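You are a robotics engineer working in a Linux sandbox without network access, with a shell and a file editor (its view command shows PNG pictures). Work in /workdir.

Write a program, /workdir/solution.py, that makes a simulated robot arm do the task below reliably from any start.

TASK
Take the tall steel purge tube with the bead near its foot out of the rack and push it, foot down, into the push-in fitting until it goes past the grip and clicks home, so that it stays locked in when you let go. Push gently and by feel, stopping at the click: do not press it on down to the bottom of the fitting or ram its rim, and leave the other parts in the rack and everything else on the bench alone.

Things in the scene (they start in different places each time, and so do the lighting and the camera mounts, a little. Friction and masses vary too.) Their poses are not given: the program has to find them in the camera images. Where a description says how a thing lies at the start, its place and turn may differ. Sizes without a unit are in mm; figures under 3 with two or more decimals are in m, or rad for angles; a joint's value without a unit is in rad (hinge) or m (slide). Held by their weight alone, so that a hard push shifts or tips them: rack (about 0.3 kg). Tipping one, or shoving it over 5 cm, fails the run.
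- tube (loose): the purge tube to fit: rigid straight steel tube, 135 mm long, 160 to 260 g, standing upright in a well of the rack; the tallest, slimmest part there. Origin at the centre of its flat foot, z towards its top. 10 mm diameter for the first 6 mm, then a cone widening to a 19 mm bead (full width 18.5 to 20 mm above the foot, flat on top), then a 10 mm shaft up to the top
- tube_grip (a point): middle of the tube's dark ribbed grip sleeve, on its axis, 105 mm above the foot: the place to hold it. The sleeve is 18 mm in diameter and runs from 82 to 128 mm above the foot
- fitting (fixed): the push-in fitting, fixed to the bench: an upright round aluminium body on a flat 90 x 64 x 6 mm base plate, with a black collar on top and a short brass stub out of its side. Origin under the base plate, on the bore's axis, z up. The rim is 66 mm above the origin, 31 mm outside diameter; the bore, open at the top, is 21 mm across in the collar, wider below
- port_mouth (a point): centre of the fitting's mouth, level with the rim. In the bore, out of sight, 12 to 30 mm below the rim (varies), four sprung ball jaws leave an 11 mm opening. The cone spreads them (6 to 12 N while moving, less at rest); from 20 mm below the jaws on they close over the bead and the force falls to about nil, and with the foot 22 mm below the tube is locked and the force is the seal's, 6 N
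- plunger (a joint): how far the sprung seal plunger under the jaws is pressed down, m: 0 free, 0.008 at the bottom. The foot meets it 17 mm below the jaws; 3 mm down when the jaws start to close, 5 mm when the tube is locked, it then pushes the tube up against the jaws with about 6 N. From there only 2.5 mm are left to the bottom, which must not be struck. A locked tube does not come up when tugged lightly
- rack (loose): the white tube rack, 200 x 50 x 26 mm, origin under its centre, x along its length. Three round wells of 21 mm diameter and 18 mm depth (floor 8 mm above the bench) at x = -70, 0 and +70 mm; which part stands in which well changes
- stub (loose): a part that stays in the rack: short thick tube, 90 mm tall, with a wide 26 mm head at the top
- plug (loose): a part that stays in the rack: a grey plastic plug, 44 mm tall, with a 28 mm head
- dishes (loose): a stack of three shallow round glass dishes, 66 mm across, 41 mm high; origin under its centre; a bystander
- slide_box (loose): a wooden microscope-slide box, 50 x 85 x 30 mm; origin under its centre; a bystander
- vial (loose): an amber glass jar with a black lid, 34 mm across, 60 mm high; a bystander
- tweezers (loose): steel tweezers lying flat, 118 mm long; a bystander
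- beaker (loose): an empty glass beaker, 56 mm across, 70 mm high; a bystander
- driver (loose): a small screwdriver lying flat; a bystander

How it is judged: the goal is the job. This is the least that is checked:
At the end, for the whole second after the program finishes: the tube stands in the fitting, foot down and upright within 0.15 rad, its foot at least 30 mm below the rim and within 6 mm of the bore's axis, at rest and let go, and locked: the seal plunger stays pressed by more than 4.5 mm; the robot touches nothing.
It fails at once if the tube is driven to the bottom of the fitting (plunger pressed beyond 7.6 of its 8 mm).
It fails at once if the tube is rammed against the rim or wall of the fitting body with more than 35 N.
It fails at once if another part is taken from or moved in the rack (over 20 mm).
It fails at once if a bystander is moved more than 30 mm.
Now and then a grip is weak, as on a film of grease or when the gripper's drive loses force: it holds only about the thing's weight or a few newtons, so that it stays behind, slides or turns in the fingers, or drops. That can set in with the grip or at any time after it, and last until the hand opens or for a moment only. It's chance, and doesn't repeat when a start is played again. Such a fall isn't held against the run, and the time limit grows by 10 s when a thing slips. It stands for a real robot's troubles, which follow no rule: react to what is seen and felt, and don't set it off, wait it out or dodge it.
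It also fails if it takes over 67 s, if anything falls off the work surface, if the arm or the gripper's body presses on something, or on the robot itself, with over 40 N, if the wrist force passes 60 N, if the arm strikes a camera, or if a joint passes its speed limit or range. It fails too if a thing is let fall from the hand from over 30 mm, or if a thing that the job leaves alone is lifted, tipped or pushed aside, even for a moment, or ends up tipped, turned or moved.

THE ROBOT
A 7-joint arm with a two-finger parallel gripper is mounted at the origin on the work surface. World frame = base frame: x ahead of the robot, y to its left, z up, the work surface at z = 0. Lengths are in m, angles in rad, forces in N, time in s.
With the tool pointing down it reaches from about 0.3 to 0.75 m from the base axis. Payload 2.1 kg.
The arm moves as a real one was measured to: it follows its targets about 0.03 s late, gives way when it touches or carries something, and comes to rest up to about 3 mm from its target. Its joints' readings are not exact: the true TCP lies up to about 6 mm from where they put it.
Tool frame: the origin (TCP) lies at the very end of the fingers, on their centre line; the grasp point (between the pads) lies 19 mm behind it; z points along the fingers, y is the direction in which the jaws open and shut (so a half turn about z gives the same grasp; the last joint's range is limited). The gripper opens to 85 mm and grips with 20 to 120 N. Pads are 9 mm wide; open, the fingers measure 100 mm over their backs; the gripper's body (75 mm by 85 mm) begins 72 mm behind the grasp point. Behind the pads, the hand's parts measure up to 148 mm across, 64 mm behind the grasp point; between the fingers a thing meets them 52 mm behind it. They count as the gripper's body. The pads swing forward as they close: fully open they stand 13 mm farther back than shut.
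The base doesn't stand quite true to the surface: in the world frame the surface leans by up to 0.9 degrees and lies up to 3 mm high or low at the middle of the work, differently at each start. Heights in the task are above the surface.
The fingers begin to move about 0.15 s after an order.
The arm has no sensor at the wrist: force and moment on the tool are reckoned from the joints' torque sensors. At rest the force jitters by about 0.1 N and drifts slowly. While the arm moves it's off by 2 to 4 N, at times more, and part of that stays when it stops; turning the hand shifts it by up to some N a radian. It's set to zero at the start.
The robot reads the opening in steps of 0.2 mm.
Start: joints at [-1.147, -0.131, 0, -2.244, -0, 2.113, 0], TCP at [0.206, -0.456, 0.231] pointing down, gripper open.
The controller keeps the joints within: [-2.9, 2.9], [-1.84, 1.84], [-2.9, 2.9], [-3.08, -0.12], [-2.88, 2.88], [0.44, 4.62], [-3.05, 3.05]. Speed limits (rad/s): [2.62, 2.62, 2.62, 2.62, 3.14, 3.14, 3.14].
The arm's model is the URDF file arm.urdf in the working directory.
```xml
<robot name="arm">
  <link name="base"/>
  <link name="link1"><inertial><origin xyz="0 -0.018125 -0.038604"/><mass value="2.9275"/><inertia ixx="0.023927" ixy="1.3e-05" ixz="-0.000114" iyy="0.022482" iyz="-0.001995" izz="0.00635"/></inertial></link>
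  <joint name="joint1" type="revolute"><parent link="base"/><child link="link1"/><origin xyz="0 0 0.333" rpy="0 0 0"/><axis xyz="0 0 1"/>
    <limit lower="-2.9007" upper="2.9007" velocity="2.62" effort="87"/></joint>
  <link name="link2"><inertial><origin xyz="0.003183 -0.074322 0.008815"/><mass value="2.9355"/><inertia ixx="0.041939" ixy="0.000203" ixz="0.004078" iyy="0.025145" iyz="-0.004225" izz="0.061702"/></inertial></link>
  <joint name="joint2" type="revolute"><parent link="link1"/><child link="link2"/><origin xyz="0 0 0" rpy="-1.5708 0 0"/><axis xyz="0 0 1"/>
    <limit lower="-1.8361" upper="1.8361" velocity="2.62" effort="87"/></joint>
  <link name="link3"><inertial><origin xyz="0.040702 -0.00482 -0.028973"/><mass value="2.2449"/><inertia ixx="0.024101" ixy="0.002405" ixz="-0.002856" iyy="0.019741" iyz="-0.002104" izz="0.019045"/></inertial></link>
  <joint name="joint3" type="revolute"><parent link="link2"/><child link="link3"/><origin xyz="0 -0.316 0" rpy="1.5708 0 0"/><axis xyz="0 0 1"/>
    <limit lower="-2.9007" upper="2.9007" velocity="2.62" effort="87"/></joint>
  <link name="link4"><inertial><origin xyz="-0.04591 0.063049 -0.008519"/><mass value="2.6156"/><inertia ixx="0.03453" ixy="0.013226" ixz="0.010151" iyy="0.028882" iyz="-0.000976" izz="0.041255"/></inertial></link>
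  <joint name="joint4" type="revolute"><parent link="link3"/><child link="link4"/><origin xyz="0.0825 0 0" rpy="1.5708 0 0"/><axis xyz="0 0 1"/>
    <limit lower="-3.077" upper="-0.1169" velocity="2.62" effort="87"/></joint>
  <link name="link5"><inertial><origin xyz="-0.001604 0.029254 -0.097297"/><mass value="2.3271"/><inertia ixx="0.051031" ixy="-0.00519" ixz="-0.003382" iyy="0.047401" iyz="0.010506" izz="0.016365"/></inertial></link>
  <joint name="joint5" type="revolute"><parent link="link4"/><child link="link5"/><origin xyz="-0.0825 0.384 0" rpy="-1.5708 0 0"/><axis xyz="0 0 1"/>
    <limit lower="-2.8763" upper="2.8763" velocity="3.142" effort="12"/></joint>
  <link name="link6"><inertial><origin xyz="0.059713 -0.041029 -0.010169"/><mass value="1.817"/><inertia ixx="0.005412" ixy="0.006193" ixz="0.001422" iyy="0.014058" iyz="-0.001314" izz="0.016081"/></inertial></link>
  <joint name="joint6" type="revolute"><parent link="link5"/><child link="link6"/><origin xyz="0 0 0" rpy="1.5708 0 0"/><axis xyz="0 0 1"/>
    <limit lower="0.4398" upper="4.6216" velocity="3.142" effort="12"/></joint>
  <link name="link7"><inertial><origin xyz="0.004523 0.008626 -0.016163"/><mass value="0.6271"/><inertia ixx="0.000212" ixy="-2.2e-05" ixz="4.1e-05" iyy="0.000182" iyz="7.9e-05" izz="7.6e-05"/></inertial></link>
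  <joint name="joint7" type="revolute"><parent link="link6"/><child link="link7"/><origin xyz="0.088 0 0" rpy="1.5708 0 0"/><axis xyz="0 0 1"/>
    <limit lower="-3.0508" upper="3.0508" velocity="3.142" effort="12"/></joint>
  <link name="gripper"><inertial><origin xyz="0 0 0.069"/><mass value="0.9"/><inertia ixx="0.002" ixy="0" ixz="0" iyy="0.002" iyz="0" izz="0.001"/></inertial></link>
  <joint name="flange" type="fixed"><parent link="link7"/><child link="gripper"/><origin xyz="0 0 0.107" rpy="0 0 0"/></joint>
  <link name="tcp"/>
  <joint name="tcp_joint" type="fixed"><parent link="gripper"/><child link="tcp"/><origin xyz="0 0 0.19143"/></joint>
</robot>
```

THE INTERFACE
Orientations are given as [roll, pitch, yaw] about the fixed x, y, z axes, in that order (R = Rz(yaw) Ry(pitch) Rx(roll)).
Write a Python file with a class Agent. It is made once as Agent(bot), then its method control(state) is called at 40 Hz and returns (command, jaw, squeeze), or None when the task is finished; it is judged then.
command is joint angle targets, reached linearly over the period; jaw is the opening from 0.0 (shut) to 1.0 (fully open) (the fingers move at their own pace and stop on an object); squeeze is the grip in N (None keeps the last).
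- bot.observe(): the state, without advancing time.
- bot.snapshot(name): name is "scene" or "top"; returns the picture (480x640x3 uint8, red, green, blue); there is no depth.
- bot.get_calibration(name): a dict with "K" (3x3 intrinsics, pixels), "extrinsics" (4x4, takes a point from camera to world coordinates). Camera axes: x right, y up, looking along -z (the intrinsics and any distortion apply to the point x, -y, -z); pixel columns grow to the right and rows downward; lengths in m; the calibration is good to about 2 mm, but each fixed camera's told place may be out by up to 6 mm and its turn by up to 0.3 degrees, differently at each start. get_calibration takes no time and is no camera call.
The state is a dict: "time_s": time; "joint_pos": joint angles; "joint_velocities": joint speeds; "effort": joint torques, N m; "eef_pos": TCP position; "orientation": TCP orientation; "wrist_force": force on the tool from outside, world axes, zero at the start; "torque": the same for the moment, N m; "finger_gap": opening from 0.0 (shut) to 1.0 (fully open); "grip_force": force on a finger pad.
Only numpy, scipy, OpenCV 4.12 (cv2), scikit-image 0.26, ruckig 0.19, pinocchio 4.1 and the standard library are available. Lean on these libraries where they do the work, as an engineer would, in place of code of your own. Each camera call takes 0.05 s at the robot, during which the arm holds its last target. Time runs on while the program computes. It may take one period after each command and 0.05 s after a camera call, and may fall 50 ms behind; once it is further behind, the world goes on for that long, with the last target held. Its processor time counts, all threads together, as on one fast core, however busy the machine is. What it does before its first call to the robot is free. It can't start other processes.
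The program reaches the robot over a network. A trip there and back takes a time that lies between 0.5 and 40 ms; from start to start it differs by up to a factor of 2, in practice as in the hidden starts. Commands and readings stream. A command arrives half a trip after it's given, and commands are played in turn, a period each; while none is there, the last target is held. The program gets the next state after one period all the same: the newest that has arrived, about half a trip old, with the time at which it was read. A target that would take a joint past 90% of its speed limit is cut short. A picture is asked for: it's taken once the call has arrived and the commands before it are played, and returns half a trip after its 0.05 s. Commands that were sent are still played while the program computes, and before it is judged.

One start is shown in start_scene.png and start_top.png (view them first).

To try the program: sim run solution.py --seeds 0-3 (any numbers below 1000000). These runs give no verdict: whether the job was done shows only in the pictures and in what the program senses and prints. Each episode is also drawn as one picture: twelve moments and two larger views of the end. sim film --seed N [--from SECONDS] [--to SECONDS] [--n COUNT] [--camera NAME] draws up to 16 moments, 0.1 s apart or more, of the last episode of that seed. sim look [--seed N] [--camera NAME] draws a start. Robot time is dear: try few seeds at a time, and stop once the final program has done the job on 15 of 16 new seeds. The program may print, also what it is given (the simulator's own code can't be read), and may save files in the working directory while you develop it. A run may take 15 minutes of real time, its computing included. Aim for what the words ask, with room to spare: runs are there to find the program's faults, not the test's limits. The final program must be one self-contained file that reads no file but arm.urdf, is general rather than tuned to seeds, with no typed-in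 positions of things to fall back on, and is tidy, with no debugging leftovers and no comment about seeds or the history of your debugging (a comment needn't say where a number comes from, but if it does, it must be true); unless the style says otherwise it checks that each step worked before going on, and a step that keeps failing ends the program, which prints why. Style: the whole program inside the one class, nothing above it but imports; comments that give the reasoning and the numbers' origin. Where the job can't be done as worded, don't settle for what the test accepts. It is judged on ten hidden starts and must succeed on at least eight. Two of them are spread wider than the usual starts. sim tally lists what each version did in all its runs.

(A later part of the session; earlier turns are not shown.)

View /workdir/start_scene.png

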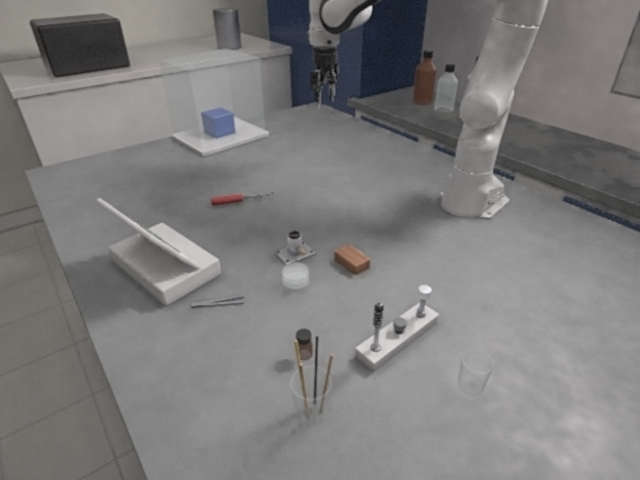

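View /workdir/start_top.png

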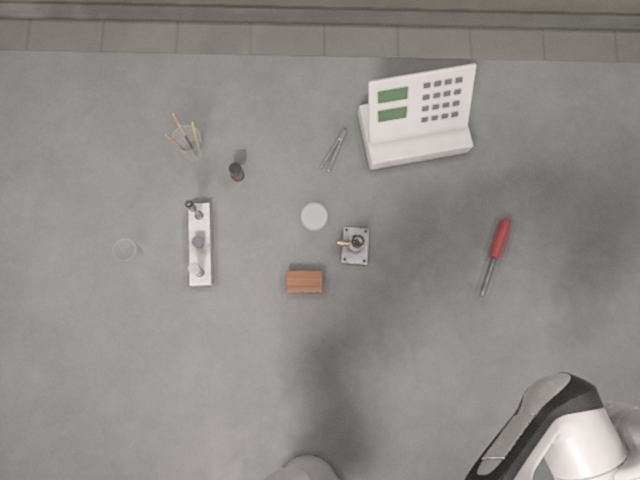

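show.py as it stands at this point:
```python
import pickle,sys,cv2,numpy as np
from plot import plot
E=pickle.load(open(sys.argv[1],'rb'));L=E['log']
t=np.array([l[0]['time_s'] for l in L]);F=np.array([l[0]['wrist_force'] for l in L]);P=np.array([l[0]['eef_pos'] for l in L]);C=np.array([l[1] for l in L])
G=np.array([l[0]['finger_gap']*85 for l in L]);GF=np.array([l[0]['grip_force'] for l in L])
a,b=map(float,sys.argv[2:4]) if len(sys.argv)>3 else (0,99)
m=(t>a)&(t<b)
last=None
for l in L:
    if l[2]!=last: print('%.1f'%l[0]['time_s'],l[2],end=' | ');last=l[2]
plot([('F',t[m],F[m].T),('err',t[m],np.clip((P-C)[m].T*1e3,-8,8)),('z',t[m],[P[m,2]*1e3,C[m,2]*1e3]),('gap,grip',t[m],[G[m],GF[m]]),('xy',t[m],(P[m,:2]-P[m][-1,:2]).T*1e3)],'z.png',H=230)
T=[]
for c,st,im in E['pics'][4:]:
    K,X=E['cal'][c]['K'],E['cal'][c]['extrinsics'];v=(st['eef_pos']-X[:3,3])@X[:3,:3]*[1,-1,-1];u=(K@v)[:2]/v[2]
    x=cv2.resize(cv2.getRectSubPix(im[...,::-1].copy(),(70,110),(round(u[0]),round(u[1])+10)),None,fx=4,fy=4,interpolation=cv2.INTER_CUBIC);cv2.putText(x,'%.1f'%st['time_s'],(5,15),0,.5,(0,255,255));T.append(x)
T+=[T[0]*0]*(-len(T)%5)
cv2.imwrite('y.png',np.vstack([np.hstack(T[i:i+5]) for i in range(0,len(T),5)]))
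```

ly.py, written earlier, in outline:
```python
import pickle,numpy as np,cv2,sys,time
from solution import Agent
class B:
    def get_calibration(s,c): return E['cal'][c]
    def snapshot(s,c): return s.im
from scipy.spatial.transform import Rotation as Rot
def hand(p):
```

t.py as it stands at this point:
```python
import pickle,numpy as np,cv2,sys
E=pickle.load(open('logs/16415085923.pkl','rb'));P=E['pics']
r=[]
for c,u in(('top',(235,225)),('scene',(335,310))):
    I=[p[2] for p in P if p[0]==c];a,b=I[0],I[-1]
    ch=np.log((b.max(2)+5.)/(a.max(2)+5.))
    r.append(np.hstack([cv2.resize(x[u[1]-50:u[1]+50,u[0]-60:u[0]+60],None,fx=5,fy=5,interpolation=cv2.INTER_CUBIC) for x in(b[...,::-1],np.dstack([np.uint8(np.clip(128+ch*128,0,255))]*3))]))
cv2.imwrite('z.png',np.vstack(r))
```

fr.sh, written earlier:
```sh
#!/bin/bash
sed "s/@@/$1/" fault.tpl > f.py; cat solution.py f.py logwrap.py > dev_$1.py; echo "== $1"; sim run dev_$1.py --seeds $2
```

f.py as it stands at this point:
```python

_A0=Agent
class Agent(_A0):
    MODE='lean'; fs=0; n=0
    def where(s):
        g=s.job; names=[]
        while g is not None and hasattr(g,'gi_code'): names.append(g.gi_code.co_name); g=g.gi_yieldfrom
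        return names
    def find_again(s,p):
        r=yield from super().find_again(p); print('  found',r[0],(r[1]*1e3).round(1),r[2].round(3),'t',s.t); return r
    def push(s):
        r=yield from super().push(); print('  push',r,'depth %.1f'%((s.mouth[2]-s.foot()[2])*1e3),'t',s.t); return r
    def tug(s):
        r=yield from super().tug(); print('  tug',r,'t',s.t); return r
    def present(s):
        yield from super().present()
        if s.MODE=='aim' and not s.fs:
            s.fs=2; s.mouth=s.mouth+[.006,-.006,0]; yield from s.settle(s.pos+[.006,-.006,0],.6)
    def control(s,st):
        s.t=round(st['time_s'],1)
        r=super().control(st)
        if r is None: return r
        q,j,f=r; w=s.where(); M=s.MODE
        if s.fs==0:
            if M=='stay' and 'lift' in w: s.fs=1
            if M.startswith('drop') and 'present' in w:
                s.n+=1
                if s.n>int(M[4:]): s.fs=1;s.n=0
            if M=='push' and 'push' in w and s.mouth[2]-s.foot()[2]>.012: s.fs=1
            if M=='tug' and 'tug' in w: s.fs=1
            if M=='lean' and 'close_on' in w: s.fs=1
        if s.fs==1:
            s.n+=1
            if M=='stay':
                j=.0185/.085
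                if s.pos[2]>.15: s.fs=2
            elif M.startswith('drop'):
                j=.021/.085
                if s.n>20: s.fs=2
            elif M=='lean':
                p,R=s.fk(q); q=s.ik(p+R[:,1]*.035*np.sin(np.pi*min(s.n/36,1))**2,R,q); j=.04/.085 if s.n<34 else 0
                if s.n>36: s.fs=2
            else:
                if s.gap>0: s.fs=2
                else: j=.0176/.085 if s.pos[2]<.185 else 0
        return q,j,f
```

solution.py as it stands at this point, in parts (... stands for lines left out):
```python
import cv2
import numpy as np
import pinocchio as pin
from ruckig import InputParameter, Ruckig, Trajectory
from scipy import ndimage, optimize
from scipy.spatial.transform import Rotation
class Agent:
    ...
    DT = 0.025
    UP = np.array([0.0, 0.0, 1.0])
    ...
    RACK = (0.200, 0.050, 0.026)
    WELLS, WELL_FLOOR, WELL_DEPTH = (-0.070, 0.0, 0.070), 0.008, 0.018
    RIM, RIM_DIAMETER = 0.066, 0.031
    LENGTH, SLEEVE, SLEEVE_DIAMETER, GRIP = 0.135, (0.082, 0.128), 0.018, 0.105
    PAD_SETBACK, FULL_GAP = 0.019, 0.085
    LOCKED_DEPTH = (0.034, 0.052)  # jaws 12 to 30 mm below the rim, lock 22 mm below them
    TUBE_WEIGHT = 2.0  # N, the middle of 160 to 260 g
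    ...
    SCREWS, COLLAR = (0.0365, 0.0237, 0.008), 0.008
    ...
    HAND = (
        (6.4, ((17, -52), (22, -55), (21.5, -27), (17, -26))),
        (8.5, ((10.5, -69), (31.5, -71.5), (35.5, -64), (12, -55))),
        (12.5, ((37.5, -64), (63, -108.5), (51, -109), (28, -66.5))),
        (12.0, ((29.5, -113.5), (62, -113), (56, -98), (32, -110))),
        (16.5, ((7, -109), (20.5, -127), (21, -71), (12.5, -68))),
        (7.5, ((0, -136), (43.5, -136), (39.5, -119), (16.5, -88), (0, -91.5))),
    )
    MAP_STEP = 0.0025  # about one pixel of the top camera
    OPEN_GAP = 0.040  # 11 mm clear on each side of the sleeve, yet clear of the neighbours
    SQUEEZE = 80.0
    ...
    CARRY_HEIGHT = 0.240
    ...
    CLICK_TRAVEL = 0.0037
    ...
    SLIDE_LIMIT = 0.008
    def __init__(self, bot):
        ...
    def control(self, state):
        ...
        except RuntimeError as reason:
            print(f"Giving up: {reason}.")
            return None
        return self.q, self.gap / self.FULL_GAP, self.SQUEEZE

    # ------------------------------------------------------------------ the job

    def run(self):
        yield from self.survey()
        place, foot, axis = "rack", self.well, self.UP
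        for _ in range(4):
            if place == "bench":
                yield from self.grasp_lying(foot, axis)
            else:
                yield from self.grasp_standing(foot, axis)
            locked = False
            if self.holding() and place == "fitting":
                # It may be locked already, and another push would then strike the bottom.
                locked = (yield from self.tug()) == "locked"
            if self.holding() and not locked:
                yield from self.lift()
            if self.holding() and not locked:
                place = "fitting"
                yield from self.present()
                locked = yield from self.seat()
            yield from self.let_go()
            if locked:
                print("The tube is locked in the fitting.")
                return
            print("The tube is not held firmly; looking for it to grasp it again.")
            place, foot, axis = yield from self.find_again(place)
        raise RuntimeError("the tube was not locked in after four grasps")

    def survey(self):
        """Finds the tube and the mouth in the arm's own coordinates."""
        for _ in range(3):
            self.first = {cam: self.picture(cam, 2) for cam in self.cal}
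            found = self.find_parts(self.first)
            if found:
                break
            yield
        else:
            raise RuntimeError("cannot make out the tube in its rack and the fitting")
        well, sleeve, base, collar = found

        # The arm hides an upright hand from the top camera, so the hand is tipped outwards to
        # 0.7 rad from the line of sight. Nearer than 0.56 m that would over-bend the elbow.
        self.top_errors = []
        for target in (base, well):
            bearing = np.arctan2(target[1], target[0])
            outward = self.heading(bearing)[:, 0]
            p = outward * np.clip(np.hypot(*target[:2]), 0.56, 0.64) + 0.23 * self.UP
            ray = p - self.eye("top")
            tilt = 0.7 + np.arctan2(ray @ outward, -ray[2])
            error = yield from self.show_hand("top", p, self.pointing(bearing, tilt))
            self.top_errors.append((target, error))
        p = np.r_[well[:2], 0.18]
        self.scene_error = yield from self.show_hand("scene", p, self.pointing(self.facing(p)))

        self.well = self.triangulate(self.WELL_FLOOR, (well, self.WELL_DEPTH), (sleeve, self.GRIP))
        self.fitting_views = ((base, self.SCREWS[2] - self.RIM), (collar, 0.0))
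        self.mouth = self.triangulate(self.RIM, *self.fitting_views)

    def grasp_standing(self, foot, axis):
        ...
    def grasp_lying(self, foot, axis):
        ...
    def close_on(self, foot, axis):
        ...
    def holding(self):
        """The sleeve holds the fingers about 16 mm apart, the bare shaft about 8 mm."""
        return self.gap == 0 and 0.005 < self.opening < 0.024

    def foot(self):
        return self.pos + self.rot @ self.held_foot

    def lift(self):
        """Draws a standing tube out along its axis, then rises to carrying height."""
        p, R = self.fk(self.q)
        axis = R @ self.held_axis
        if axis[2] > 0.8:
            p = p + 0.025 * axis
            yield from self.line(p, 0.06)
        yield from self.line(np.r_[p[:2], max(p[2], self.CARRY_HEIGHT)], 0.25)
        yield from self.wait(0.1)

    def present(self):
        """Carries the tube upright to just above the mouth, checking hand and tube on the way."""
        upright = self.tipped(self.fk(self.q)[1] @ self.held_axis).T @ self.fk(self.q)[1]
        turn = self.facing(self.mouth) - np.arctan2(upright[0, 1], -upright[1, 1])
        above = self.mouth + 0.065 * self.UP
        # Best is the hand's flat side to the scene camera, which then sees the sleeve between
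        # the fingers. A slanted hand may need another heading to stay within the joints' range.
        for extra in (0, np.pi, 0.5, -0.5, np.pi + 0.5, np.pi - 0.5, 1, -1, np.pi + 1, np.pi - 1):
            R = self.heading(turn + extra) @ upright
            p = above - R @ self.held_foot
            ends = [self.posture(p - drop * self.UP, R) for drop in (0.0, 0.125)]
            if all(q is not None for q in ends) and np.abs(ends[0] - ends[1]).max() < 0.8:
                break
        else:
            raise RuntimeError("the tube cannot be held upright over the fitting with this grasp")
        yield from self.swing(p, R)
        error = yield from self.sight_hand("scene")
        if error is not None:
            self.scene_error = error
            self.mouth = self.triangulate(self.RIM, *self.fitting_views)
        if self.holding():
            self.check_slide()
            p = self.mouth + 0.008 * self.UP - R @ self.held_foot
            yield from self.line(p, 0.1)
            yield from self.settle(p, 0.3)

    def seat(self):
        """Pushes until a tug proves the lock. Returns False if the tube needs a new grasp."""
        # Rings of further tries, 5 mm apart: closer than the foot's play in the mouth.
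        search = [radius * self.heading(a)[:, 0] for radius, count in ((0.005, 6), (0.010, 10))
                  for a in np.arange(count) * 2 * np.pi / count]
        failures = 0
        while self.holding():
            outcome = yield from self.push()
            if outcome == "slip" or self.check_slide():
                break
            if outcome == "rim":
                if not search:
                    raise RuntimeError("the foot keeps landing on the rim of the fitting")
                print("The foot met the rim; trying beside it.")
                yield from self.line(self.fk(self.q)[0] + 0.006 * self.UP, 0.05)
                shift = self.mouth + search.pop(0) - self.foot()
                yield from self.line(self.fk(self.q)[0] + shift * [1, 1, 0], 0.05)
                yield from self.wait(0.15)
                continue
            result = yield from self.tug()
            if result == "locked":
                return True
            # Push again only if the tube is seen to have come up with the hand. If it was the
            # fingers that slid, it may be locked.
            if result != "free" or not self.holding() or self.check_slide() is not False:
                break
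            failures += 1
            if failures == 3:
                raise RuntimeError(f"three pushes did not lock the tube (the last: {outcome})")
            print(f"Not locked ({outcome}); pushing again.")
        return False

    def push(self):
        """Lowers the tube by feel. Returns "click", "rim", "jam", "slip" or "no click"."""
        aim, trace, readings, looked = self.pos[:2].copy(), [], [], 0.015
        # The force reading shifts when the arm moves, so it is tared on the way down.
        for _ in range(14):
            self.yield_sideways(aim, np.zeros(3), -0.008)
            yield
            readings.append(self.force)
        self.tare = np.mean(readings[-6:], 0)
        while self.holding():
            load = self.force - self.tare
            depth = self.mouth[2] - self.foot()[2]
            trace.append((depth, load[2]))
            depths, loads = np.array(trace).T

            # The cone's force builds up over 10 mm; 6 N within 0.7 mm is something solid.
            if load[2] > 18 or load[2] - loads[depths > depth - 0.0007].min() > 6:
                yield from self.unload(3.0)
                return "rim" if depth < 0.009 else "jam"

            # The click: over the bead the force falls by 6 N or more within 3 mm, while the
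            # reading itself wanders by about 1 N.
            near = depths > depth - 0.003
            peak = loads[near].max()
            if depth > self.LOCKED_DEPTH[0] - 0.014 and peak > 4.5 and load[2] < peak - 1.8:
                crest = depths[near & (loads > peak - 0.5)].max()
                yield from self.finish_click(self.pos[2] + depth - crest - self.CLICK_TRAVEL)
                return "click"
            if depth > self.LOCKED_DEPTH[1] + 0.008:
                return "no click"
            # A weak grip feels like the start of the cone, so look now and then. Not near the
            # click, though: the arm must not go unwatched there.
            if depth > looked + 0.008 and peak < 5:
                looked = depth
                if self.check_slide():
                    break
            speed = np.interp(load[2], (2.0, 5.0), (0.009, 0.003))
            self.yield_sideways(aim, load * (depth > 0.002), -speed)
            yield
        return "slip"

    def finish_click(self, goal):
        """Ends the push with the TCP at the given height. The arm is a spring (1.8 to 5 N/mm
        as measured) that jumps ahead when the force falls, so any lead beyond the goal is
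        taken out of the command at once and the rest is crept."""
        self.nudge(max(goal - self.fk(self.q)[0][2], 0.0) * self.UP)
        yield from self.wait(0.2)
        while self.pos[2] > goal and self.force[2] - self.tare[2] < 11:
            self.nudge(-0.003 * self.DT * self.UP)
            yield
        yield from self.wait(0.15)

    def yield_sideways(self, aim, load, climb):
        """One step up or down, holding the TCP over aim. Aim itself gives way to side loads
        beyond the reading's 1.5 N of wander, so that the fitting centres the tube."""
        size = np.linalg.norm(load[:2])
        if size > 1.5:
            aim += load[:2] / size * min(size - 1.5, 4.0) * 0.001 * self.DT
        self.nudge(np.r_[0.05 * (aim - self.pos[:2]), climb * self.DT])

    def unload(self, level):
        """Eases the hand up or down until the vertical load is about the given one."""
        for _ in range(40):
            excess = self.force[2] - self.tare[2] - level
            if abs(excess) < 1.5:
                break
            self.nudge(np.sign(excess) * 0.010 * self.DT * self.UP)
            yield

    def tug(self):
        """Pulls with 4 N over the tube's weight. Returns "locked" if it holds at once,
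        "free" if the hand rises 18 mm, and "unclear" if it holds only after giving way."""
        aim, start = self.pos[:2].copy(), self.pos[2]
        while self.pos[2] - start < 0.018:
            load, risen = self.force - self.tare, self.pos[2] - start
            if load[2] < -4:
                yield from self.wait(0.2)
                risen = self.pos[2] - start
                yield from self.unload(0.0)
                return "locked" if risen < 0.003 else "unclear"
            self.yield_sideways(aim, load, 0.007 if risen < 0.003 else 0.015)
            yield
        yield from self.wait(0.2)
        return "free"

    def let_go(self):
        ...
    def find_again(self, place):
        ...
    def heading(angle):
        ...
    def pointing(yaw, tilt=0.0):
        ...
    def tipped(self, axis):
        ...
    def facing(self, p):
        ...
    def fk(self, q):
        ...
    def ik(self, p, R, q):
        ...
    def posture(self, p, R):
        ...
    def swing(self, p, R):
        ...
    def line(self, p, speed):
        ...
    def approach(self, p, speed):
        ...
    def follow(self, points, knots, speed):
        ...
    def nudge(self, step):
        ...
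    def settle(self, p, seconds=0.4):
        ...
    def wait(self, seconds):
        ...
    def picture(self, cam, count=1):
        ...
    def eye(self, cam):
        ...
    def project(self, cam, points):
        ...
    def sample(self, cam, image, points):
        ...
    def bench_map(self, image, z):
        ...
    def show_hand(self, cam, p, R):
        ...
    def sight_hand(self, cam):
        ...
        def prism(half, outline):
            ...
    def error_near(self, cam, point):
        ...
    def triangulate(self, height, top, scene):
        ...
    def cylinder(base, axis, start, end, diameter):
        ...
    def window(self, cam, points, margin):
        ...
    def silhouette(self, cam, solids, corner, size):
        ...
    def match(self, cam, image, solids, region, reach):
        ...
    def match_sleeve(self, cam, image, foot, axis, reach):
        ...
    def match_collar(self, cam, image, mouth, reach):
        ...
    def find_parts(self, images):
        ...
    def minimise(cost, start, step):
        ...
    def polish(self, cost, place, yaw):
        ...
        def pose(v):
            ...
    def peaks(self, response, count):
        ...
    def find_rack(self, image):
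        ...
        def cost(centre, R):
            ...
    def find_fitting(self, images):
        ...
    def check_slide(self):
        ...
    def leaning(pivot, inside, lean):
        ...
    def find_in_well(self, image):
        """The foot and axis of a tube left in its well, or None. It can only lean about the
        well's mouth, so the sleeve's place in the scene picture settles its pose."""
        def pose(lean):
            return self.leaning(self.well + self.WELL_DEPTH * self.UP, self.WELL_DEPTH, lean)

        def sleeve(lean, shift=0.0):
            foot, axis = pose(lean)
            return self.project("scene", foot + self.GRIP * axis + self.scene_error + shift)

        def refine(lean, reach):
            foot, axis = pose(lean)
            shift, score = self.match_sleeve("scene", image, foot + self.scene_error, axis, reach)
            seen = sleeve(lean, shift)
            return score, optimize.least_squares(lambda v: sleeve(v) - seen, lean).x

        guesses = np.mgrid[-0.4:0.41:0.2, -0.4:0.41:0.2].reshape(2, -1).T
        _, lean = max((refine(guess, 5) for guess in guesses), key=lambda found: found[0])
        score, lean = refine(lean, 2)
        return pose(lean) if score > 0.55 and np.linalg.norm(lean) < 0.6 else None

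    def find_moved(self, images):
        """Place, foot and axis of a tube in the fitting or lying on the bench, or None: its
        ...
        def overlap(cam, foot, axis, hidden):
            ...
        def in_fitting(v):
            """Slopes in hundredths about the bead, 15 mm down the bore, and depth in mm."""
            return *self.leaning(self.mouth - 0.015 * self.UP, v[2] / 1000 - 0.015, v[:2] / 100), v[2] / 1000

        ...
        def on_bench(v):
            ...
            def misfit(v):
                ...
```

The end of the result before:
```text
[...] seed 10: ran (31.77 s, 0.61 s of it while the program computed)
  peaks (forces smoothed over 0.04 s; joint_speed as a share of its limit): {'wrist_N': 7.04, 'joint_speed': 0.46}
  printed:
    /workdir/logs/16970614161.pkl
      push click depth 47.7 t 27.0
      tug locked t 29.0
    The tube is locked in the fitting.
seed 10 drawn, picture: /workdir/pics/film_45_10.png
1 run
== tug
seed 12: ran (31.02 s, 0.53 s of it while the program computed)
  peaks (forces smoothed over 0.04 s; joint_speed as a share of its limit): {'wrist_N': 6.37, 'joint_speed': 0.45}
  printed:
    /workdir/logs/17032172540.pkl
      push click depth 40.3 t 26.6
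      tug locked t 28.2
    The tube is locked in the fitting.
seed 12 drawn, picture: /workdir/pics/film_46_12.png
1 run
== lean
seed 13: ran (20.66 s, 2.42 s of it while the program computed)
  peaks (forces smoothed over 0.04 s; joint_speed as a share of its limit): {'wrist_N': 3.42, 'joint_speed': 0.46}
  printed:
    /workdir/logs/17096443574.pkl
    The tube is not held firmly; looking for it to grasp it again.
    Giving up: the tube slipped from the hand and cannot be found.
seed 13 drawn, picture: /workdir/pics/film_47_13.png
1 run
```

```bash
cd /workdir; python - <<'E'
import pickle,numpy as np
for f in('16970614161','17032172540'):
  L=pickle.load(open(f'/workdir/logs/{f}.pkl','rb'))['log']
  print([(round(l[0]['grip_force'],1),round(l[0]['finger_gap']*85,1)) for l in L[-440::25]])
E
python show.py logs/17096443574.pkl >/dev/null; cp y.png y2.png;  python show.py logs/16841816059.pkl 24 68
```

View /workdir/z.png

View /workdir/y.png

View /workdir/pics/film_47_13.png

```text
[(78.1, 15.6), (78.1, 15.6), (6.6, 17.7), (6.6, 17.7), (6.6, 17.7), (6.7, 17.7), (6.9, 17.7), (6.9, 17.7), (6.9, 17.7), (7.2, 17.7), (7.3, 17.7), (7.0, 17.7), (7.0, 17.7), (7.0, 17.7), (6.3, 17.7), (6.3, 17.7), (0.0, 39.9), (0.0, 39.9)]
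[(78.1, 15.6), (78.0, 15.6), (78.0, 15.6), (78.1, 15.6), (78.1, 15.6), (78.1, 15.6), (78.0, 15.6), (78.3, 15.6), (78.3, 15.6), (78.4, 15.6), (78.4, 15.6), (78.5, 15.6), (78.5, 15.6), (78.5, 15.6), (6.6, 17.7), (6.3, 17.7), (0.0, 39.9), (0.0, 39.9)]
0.0 run/survey/show_hand/swing/follow | 3.0 run/survey/show_hand/sight_hand/wait | 3.3 run/survey/show_hand/swing/follow | 5.0 run/survey/show_hand/sight_hand/wait | 5.3 run/survey/show_hand/swing/follow | 7.1 run/survey/show_hand/sight_hand/wait | 7.4 run/grasp_standing/swing/follow | 9.0 run/grasp_standing/approach | 10.9 run/grasp_standing/settle/wait | 11.0 run/grasp_standing/settle | 11.4 run/grasp_standing/close_on | 12.0 run/grasp_standing/close_on/wait | 12.4 run/lift/line/follow | 14.2 run/lift/wait | 14.3 run/present/present/swing/follow | 16.0 run/present/present/sight_hand/wait | 16.3 run/let_go/wait | 16.8 run/let_go/line/follow | 17.0 run/find_again/find_again/swing/follow | 19.5 run/find_again/find_again/wait | 19.8 run/grasp_lying/swing/follow | 22.8 run/grasp_lying/line/follow | 23.7 run/grasp_lying/approach | 25.8 run/grasp_lying/settle/wait | 25.9 run/grasp_lying/settle | 26.3 run/grasp_lying | 28.2 run/grasp_lying/settle/wait | 28.4 run/grasp_lying/settle | 29.0 run/grasp_lying/close_on | 29.5 run/grasp_lying/close_on/wait | 29.9 run/lift/line/follow | 31.3 run/lift/wait | 31.4 run/present/present/swing/follow | 33.9 run/present/present/sight_hand/wait | 34.2 run/present/present/line/follow | 35.5 run/present/present/settle/wait | 35.6 run/present/present/settle | 35.9 run/seat/push/push | 37.7 run/seat/push/push/unload | 38.1 run/seat/line/follow | 39.3 run/seat/wait | 39.5 run/seat/push/push | 42.6 run/seat/push/push/unload | 43.0 run/seat/line/follow | 44.3 run/seat/wait | 44.5 run/seat/push/push | 46.3 run/seat/push/push/unload | 46.7 run/seat/line/follow | 48.0 run/seat/wait | 48.1 run/seat/push/push | 50.4 run/seat/push/push/unload | 50.8 run/seat/line/follow | 52.0 run/seat/wait | 52.1 run/seat/push/push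 | 54.6 run/seat/push/push/unload | 55.1 run/seat/line/follow | 56.4 run/seat/wait | 56.5 run/seat/push/push | 63.5 run/seat/push/push/finish_click/wait | 63.7 run/seat/push/push/finish_click | 65.5 run/seat/push/push/finish_click/wait | 65.7 run/seat/tug/tug | 66.9 run/seat/tug/tug/wait | 67.1 run/seat/tug/tug/unload | 67.5 run/let_go/wait | 67.9 run/let_go/line/follow | 68.8 run |
```

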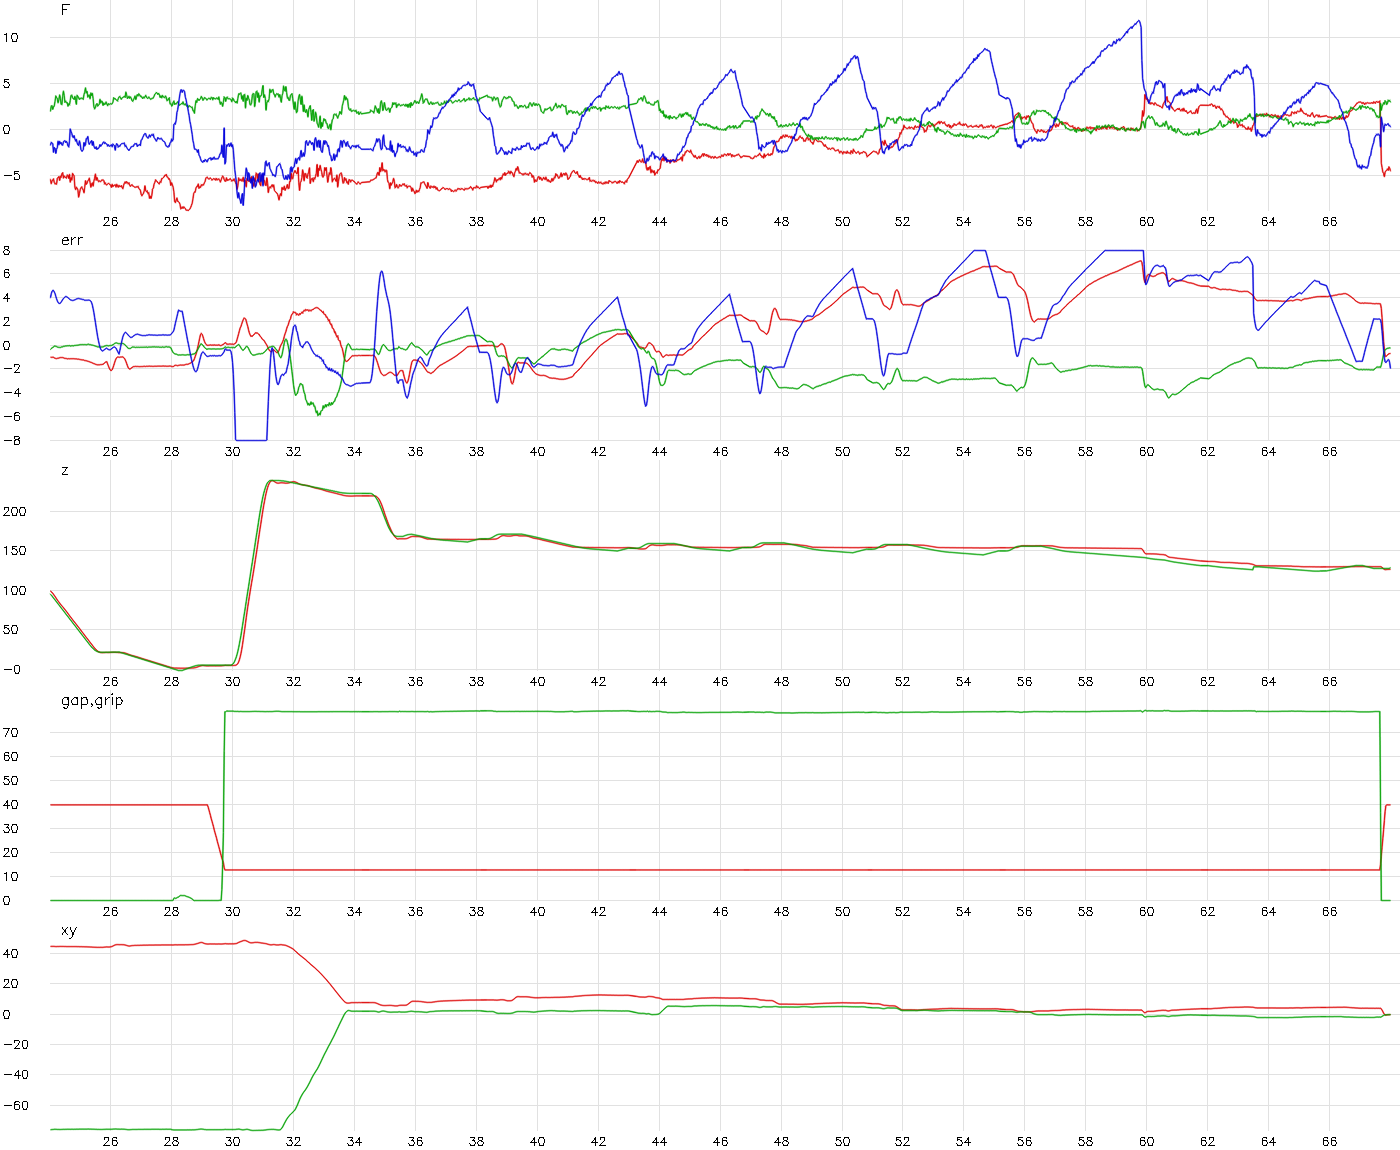

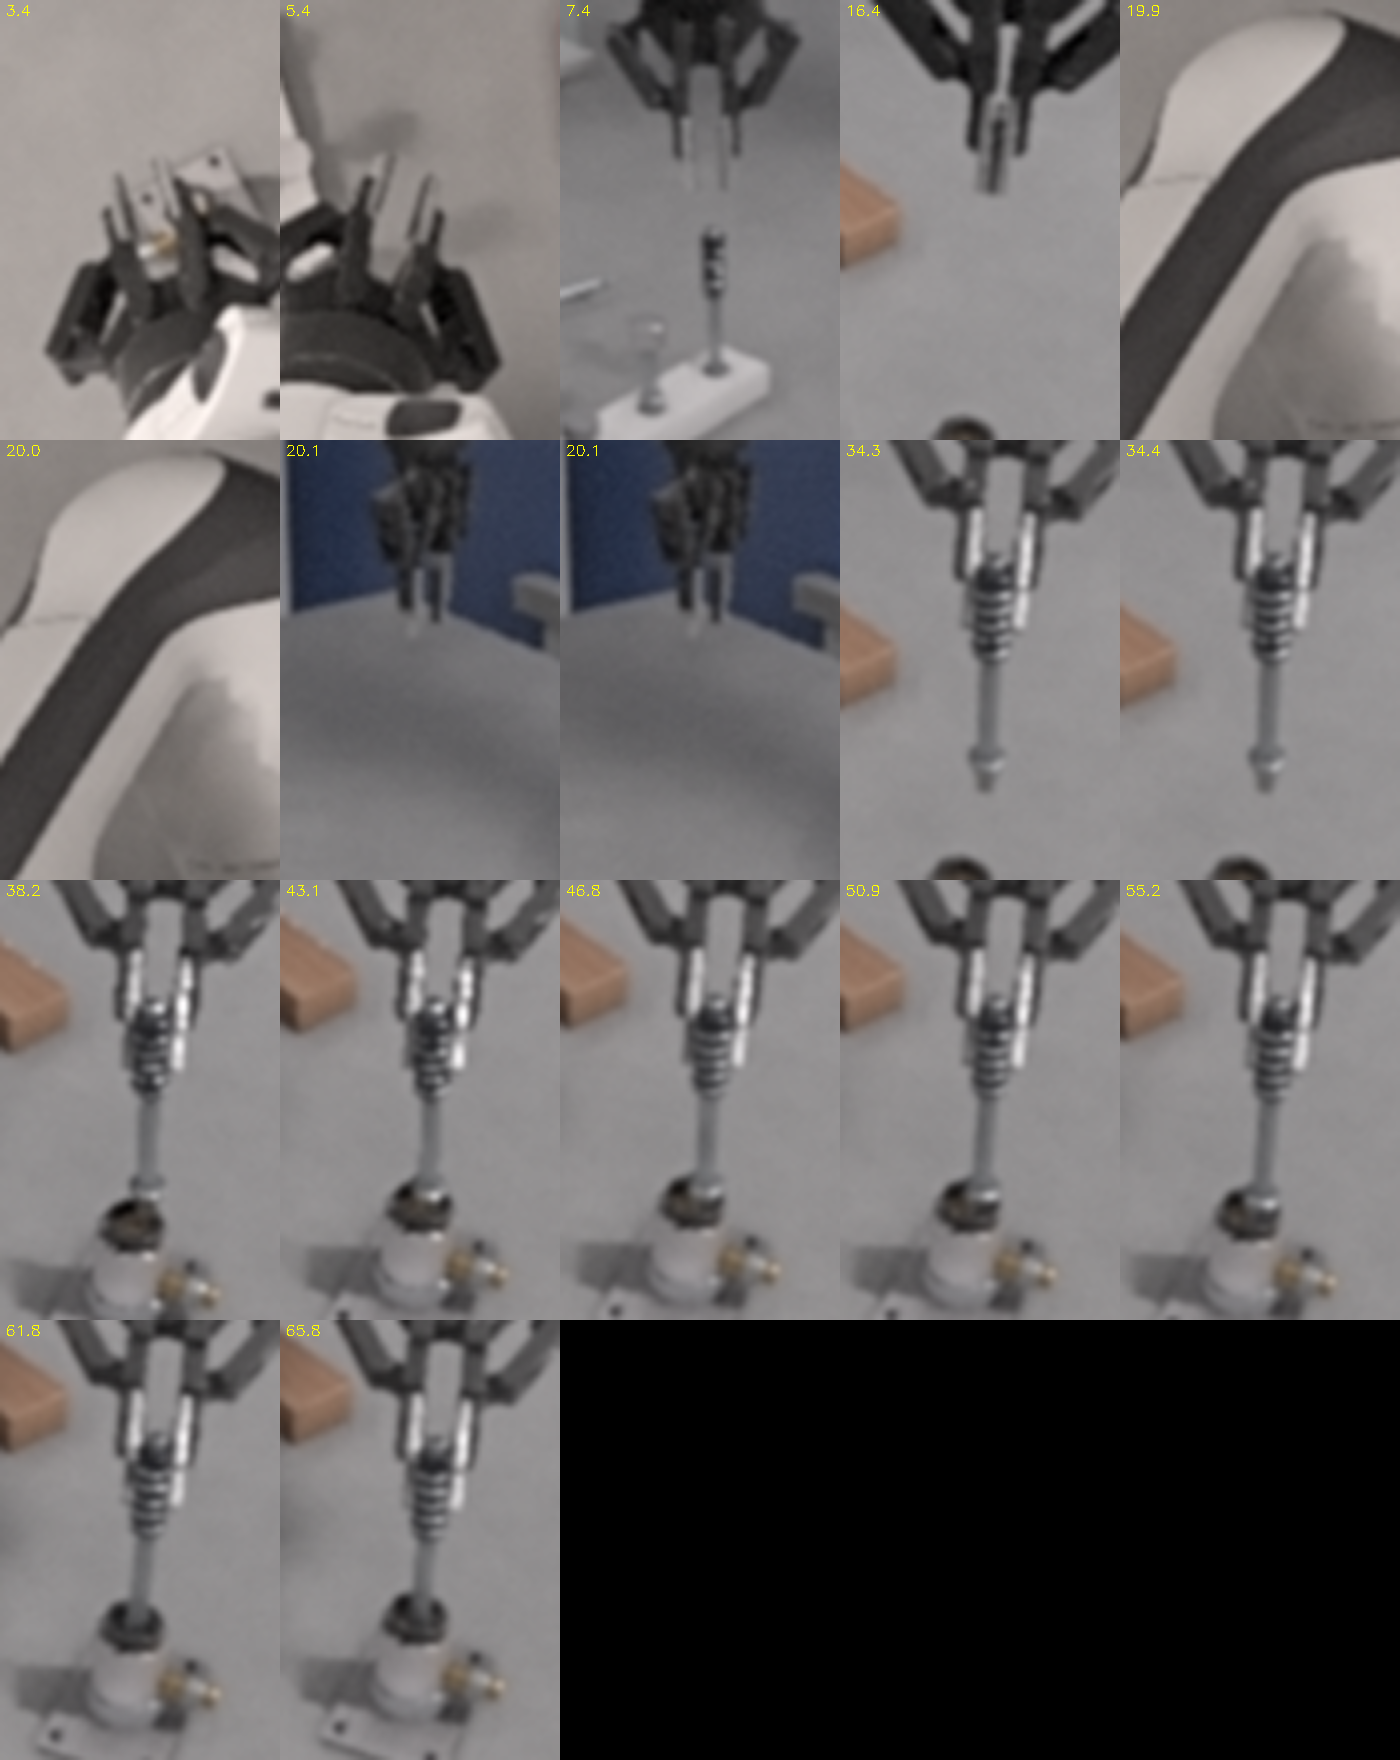

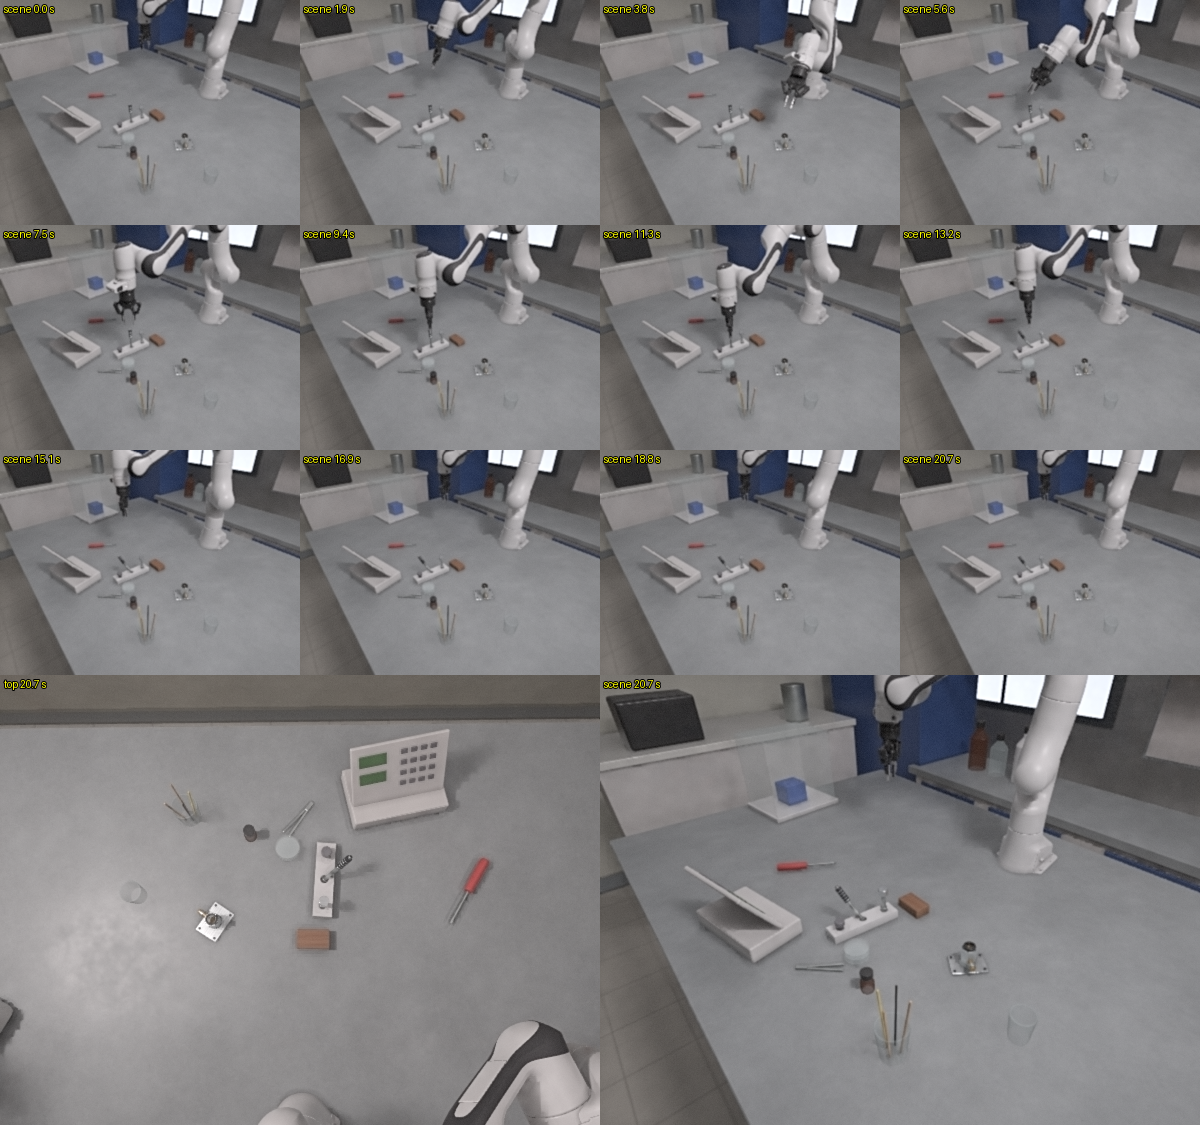

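```bash
cd /workdir; cat > t.py <<'E'
import sys;sys.argv=['','logs/16841816059.pkl']
from ly import *
np.set_printoptions(precision=1,suppress=True)
m=A.match
def mm(*a):
    r=m(*a);print('   ',r[0]*1e3,round(r[1],2));return r
A.match=mm
for i in(6,7,12,14,15,20):print(i,P[i][1]['time_s']);hand(P[i])
print(A.mouth*1e3)
L=E['log']
for l in L:
    if 35.8<l[0]['time_s']<35.86 or 63.5<l[0]['time_s']<63.53: print(l[0]['eef_pos']*1e3,np.degrees(l[0]['orientation']),l[0]['joint_pos'])
E
python t.py
```

```text
6 7.4333
    [-2.   6.4 -5.6] 0.96
7 16.3833
    [-3.5  2.7 -0.1] 0.72
12 34.2917
    [-2.6  3.8 -2.1] 0.81
14 38.1917
    [-3.  4. -2.] 0.82
15 43.0667
    [-3.1  4.  -2. ] 0.82
20 65.75
    [-3.1  3.8 -1.8] 0.82
[605.8 251.9  63.5]
[606.3 252.8 168.3] [-180.   -59.8   43.4] [ 0.6  0.2 -0.3 -2.3  2.3  2.6 -2.5]
[606.7 252.8 168.6] [180.  -59.8  43.5] [ 0.6  0.2 -0.3 -2.3  2.3  2.6 -2.5]
[602.9 249.2 132.7] [179.5 -60.5  43.6] [ 0.6  0.2 -0.3 -2.3  2.3  2.5 -2.6]
```

```bash
cd /workdir; python - <<'E'
s=open('solution.py').read()
def rep(a,b):
    global s
    assert a in s,a
    s=s.replace(a,b)
def between(a,b,new):
    global s
    i=s.index(a);j=s.index(b,i);s=s[:i]+new+s[j:]
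between("    def run(self)","    def survey",'''    def run(self):
        yield from self.survey()
        place, foot, axis = "rack", self.well, self.UP
        for _ in range(4):
            grasp = self.grasp_lying if place == "bench" else self.grasp_standing
            yield from grasp(foot, axis)
            outcome = "free" if self.holding() else "missed"
            if outcome == "free" and place == "fitting":
                # It may be locked already, and another push would then strike the bottom.
                yield from self.straighten()
                outcome = yield from self.tug()
            if outcome == "free" and (yield from self.lift()):
                place = "fitting"
                yield from self.present()
                outcome = yield from self.seat()
            yield from self.let_go()
            if outcome == "locked":
                print("The tube is locked in the fitting.")
                return
            print("The tube is not held firmly; looking for it to grasp it again.")
            place, foot, axis = yield from self.find_again(place)
        raise RuntimeError("the tube was not locked in after four grasps")

''')
between("    def lift(self)","    def present",'''    def straighten(self):
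        """Turns a tube that leans in the fitting upright about its foot."""
        p, R = self.fk(self.q)
        foot = p + R @ self.held_foot
        lean = pin.log3(self.tipped(R @ self.held_axis))
        for share in np.linspace(0, 1, 8 + int(120 * np.linalg.norm(lean))):
            turned = pin.exp3(-lean * np.sin(share * np.pi / 2) ** 2) @ R
            self.q = self.ik(foot - turned @ self.held_foot, turned, self.q)
            yield
        yield from self.wait(0.15)

    def lift(self):
        """Draws a standing tube out along its axis, then rises to carrying height.
        Returns whether the tube came along."""
        p, R = self.fk(self.q)
        axis = R @ self.held_axis
        if axis[2] > 0.5:
            p = p + 0.025 * axis
            if not (yield from self.approach(p, 0.05)):
                return False
        yield from self.line(np.r_[p[:2], max(p[2], self.CARRY_HEIGHT)], 0.25)
        yield from self.wait(0.1)
        return self.holding()

''')
between('        error = yield from self.sight_hand("scene")\n        if error is not None:\n            self.scene_error',"    def finish_click",'''        error = yield from self.sight_hand("scene")
        if not self.holding():
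            return
        if error is not None:
            self.scene_error = error
            self.mouth = self.triangulate(self.RIM, *self.fitting_views)
        self.check_slide()
        target = self.mouth + 0.010 * self.UP
        yield from self.line(target - R @ self.held_foot, 0.1)
        yield from self.settle(target - self.rot @ self.held_foot, 0.3)

    def seat(self):
        """Pushes until a tug proves the lock. Returns "locked", or "slip" if the tube needs a
        new grasp."""
        for _ in range(3):
            outcome = yield from self.push()
            if outcome == "slip" or self.check_slide():
                return "slip"
            result = yield from self.tug()
            if result == "locked":
                return result
            # Push again only if the tube is seen to have come up with the hand. If it was the
            # fingers that slid, it may be locked.
            if result != "free" or not self.holding() or self.check_slide() is not False:
                return "slip"
            print(f"The tube is not locked ({outcome}).")
        raise RuntimeError("three pushes did not lock the tube")

    def push(self):
        """Lowers the tube by feel. Returns "click", "no click", "jam" or "slip"."""
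        aim, trace, readings, looked, snags = self.foot()[:2], [], [], 0.015, 0
        # The force reading shifts when the arm moves, so it is tared on the way down.
        for _ in range(14):
            if not self.holding():
                return "slip"
            self.creep(aim, -0.008)
            yield
            readings.append(self.force)
        self.tare = np.mean(readings[-6:], 0)
        while self.holding():
            load, depth = self.force - self.tare, self.depth()
            trace.append((depth, load[2]))
            depths, loads = np.array(trace).T
            near = depths > depth - 0.003
            peak = loads[near].max()

            # The cone's force builds up over 10 mm, to a peak of 7 to 10 N as measured.
            # A rise of 5.5 N within 0.8 mm is the rim or the top of a jaw.
            if load[2] > 18 or load[2] - loads[depths > depth - 0.0008].min() > 5.5:
                snags += 1
                if snags > 3 or not (yield from self.feel_for_way()):
                    yield from self.unload(2.0)
                    return "jam"
                aim, trace = self.foot()[:2], []
                continue

            # The click: over the bead the force falls by 5 N or more within 3 mm, while the
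            # reading itself wanders by about 1 N. Depths allow for error in the foot's height.
            if depth > self.LOCKED_DEPTH[0] - 0.014 and peak > 4.5 and load[2] < peak - 1.8:
                crest = depths[near & (loads > peak - 0.5)].max()
                yield from self.finish_click(self.pos[2] + depth - crest - self.CLICK_TRAVEL)
                return "click"
            if depth > self.LOCKED_DEPTH[1] + 0.008:
                return "no click"

            # A weak grip feels like the start of the cone, so look now and then. Not near the
            # click, though: the arm must not go unwatched there.
            if depth > looked + 0.008 and peak < 5:
                looked = depth
                if self.check_slide():
                    break
            if depth > 0.002:
                aim = aim + self.give_way(load)
            self.creep(aim, -np.interp(load[2], (2.0, 5.0), (0.009, 0.003)))
            yield
        return "slip"

    def feel_for_way(self):
        """Slides the blocked foot round a widening spiral under a light load until it drops in.
        The turns are 3.5 mm apart, finer than the play in the mouth and the jaws' lead-in."""
        print("The foot has met an edge; feeling for the way in.")
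        yield from self.unload(3.0)
        centre, start, angle = self.foot()[:2], self.depth(), 0.0
        while self.holding() and angle < 7 * np.pi:
            if self.depth() > start + 0.002:
                return True
            radius = 0.0035 * angle / (2 * np.pi)
            angle += min(0.010 / max(radius, 1e-4), 4.0) * self.DT
            load = self.force - self.tare
            centre = centre + self.give_way(load)
            aim = centre + radius * np.array([np.cos(angle), np.sin(angle)])
            self.creep(aim, np.clip(0.003 * (load[2] - 3.5), -0.008, 0.008), gain=0.1)
            yield
        return False

''')
between("    def yield_sideways","    def unload",'''    def depth(self):
        """How far the foot is below the rim."""
        return self.mouth[2] - self.foot()[2]

    def give_way(self, load):
        """One period's sideways step, 1 mm/s per N beyond the reading's 1.5 N of wander, so
        that the fitting centres the tube."""
        size = max(np.linalg.norm(load[:2]), 1.5)
        return load[:2] / size * min(size - 1.5, 5.0) * 0.001 * self.DT

    def creep(self, aim, climb, gain=0.05):
        """One period's step up or down at the speed climb, steering the foot to (x, y) = aim."""
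        self.nudge(np.r_[gain * (aim - self.foot()[:2]), climb * self.DT])

''')
rep("aim, start = self.pos[:2].copy(), self.pos[2]","aim, start = self.foot()[:2], self.pos[2]")
rep("            self.yield_sideways(aim, load, 0.007 if risen < 0.003 else 0.015)\n","            aim = aim + self.give_way(load)\n            self.creep(aim, 0.007 if risen < 0.003 else 0.015)\n")
rep('''        guesses = np.mgrid[-0.4:0.41:0.2, -0.4:0.41:0.2].reshape(2, -1).T
''','''        # Knocked, it comes to rest at a slope of about 0.65.
        guesses = [np.zeros(2)] + [slope * self.heading(angle)[:2, 0] for slope, count in ((0.3, 8), (0.6, 14))
                                   for angle in np.arange(count) * 2 * np.pi / count]
''')
rep("np.linalg.norm(lean) < 0.6","np.linalg.norm(lean) < 0.85")
rep('''            """Slopes in hundredths about the bead, 15 mm down the bore, and depth in mm."""
            return *self.leaning(self.mouth - 0.015 * self.UP, v[2] / 1000 - 0.015, v[:2] / 100), v[2] / 1000
''','''            """Slopes in hundredths, and the depth in mm of the foot, which the jaws centre."""
            depth = v[2] / 1000
            return *self.leaning(self.mouth - (depth - 0.006) * self.UP, 0.006, v[:2] / 100), depth
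''')
open('solution.py','w').write(s)
s=open('fault.tpl').read()
s=s.replace("else: j=.0176/.085 if s.pos[2]<.185 else 0","else:\n                    s.jj=getattr(s,'jj',.01785)+(np.clip(st['grip_force']-1.8,-1,1)*4e-6 if s.n>10 else 0); j=s.jj/.085 if s.pos[2]<.185 else 0")
s=s.replace("if s.MODE=='aim' and not s.fs:\n            s.fs=2; s.mouth=s.mouth+[.006,-.006,0]; yield from s.settle(s.pos+[.006,-.006,0],.6)","if s.MODE[:3]=='aim' and not s.fs:\n            d=np.array([-.6,-.8,0])*int(s.MODE[3:])/1e3; s.fs=2; s.mouth=s.mouth+d; yield from s.settle(s.pos+d,.6)")
s=s.replace("    def tug(s):","    def feel_for_way(s):\n        print('  snag at depth %.1f'%(s.depth()*1e3),s.t); r=yield from super().feel_for_way(); print('  way',r,s.t); return r\n    def tug(s):")
open('fault.tpl','w').write(s)
E
./fr.sh aim4 2; ./fr.sh aim8 5;  ./fr.sh push 10; ./fr.sh lean 13
```

```text
== aim4
seed 2: ran (32.16 s, 0.48 s of it while the program computed)
  peaks (forces smoothed over 0.04 s; joint_speed as a share of its limit): {'wrist_N': 6.89, 'joint_speed': 0.45}
  printed:
    /workdir/logs/17232585394.pkl
      push click depth 36.6 t 27.4
      tug locked t 29.4
    The tube is locked in the fitting.
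seed 2 drawn, picture: /workdir/pics/film_48_2.png
1 run
== aim8
seed 5: ran (38.36 s, 0.62 s of it while the program computed)
  peaks (forces smoothed over 0.04 s; joint_speed as a share of its limit): {'wrist_N': 7.46, 'joint_speed': 0.46}
  printed:
    /workdir/logs/17267628618.pkl
      snag at depth 1.5 19.9
    The foot has met an edge; feeling for the way in.
      way True 22.3
      snag at depth 13.8 24.2
    The foot has met an edge; feeling for the way in.
      way True 26.7
      push click depth 38.5 t 33.4
      tug locked t 35.6
    The tube is locked in the fitting.
seed 5 drawn, picture: /workdir/pics/film_49_5.png
1 run
== push
seed 10: ran (70.38 s, 1.43 s of it while the program computed)
  peaks (forces smoothed over 0.04 s; joint_speed as a share of its limit): {'wrist_N': 8.24, 'joint_speed': 0.46}
  printed:
    /workdir/logs/17310177098.pkl
      push no click depth 60.1 t 35.8
      tug free t 38.4
    The tube is not held firmly; looking for it to grasp it again.
      found fitting [ 670.7 -156.6   29.3] [-0.098  0.219  0.971] t 42.0
      tug free t 50.7
      push click depth 41.2 t 65.5
      tug locked t 67.6
    The tube is locked in the fitting.
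seed 10 drawn, picture: /workdir/pics/film_50_10.png
1 run
== lean
seed 13: ran (15.25 s, 0.54 s of it while the program computed)
  peaks (forces smoothed over 0.04 s; joint_speed as a share of its limit): {'wrist_N': 3.02, 'joint_speed': 0.46}
  printed:
    /workdir/logs/17388509114.pkl
    The tube is not held firmly; looking for it to grasp it again.
      found rack [611.3 -57.2  12.4] [ 0.344 -0.463  0.817] t 13.7
    Giving up: the arm cannot reach [ 0.663 -0.127  0.136].
seed 13 drawn, picture: /workdir/pics/film_51_13.png
1 run
```

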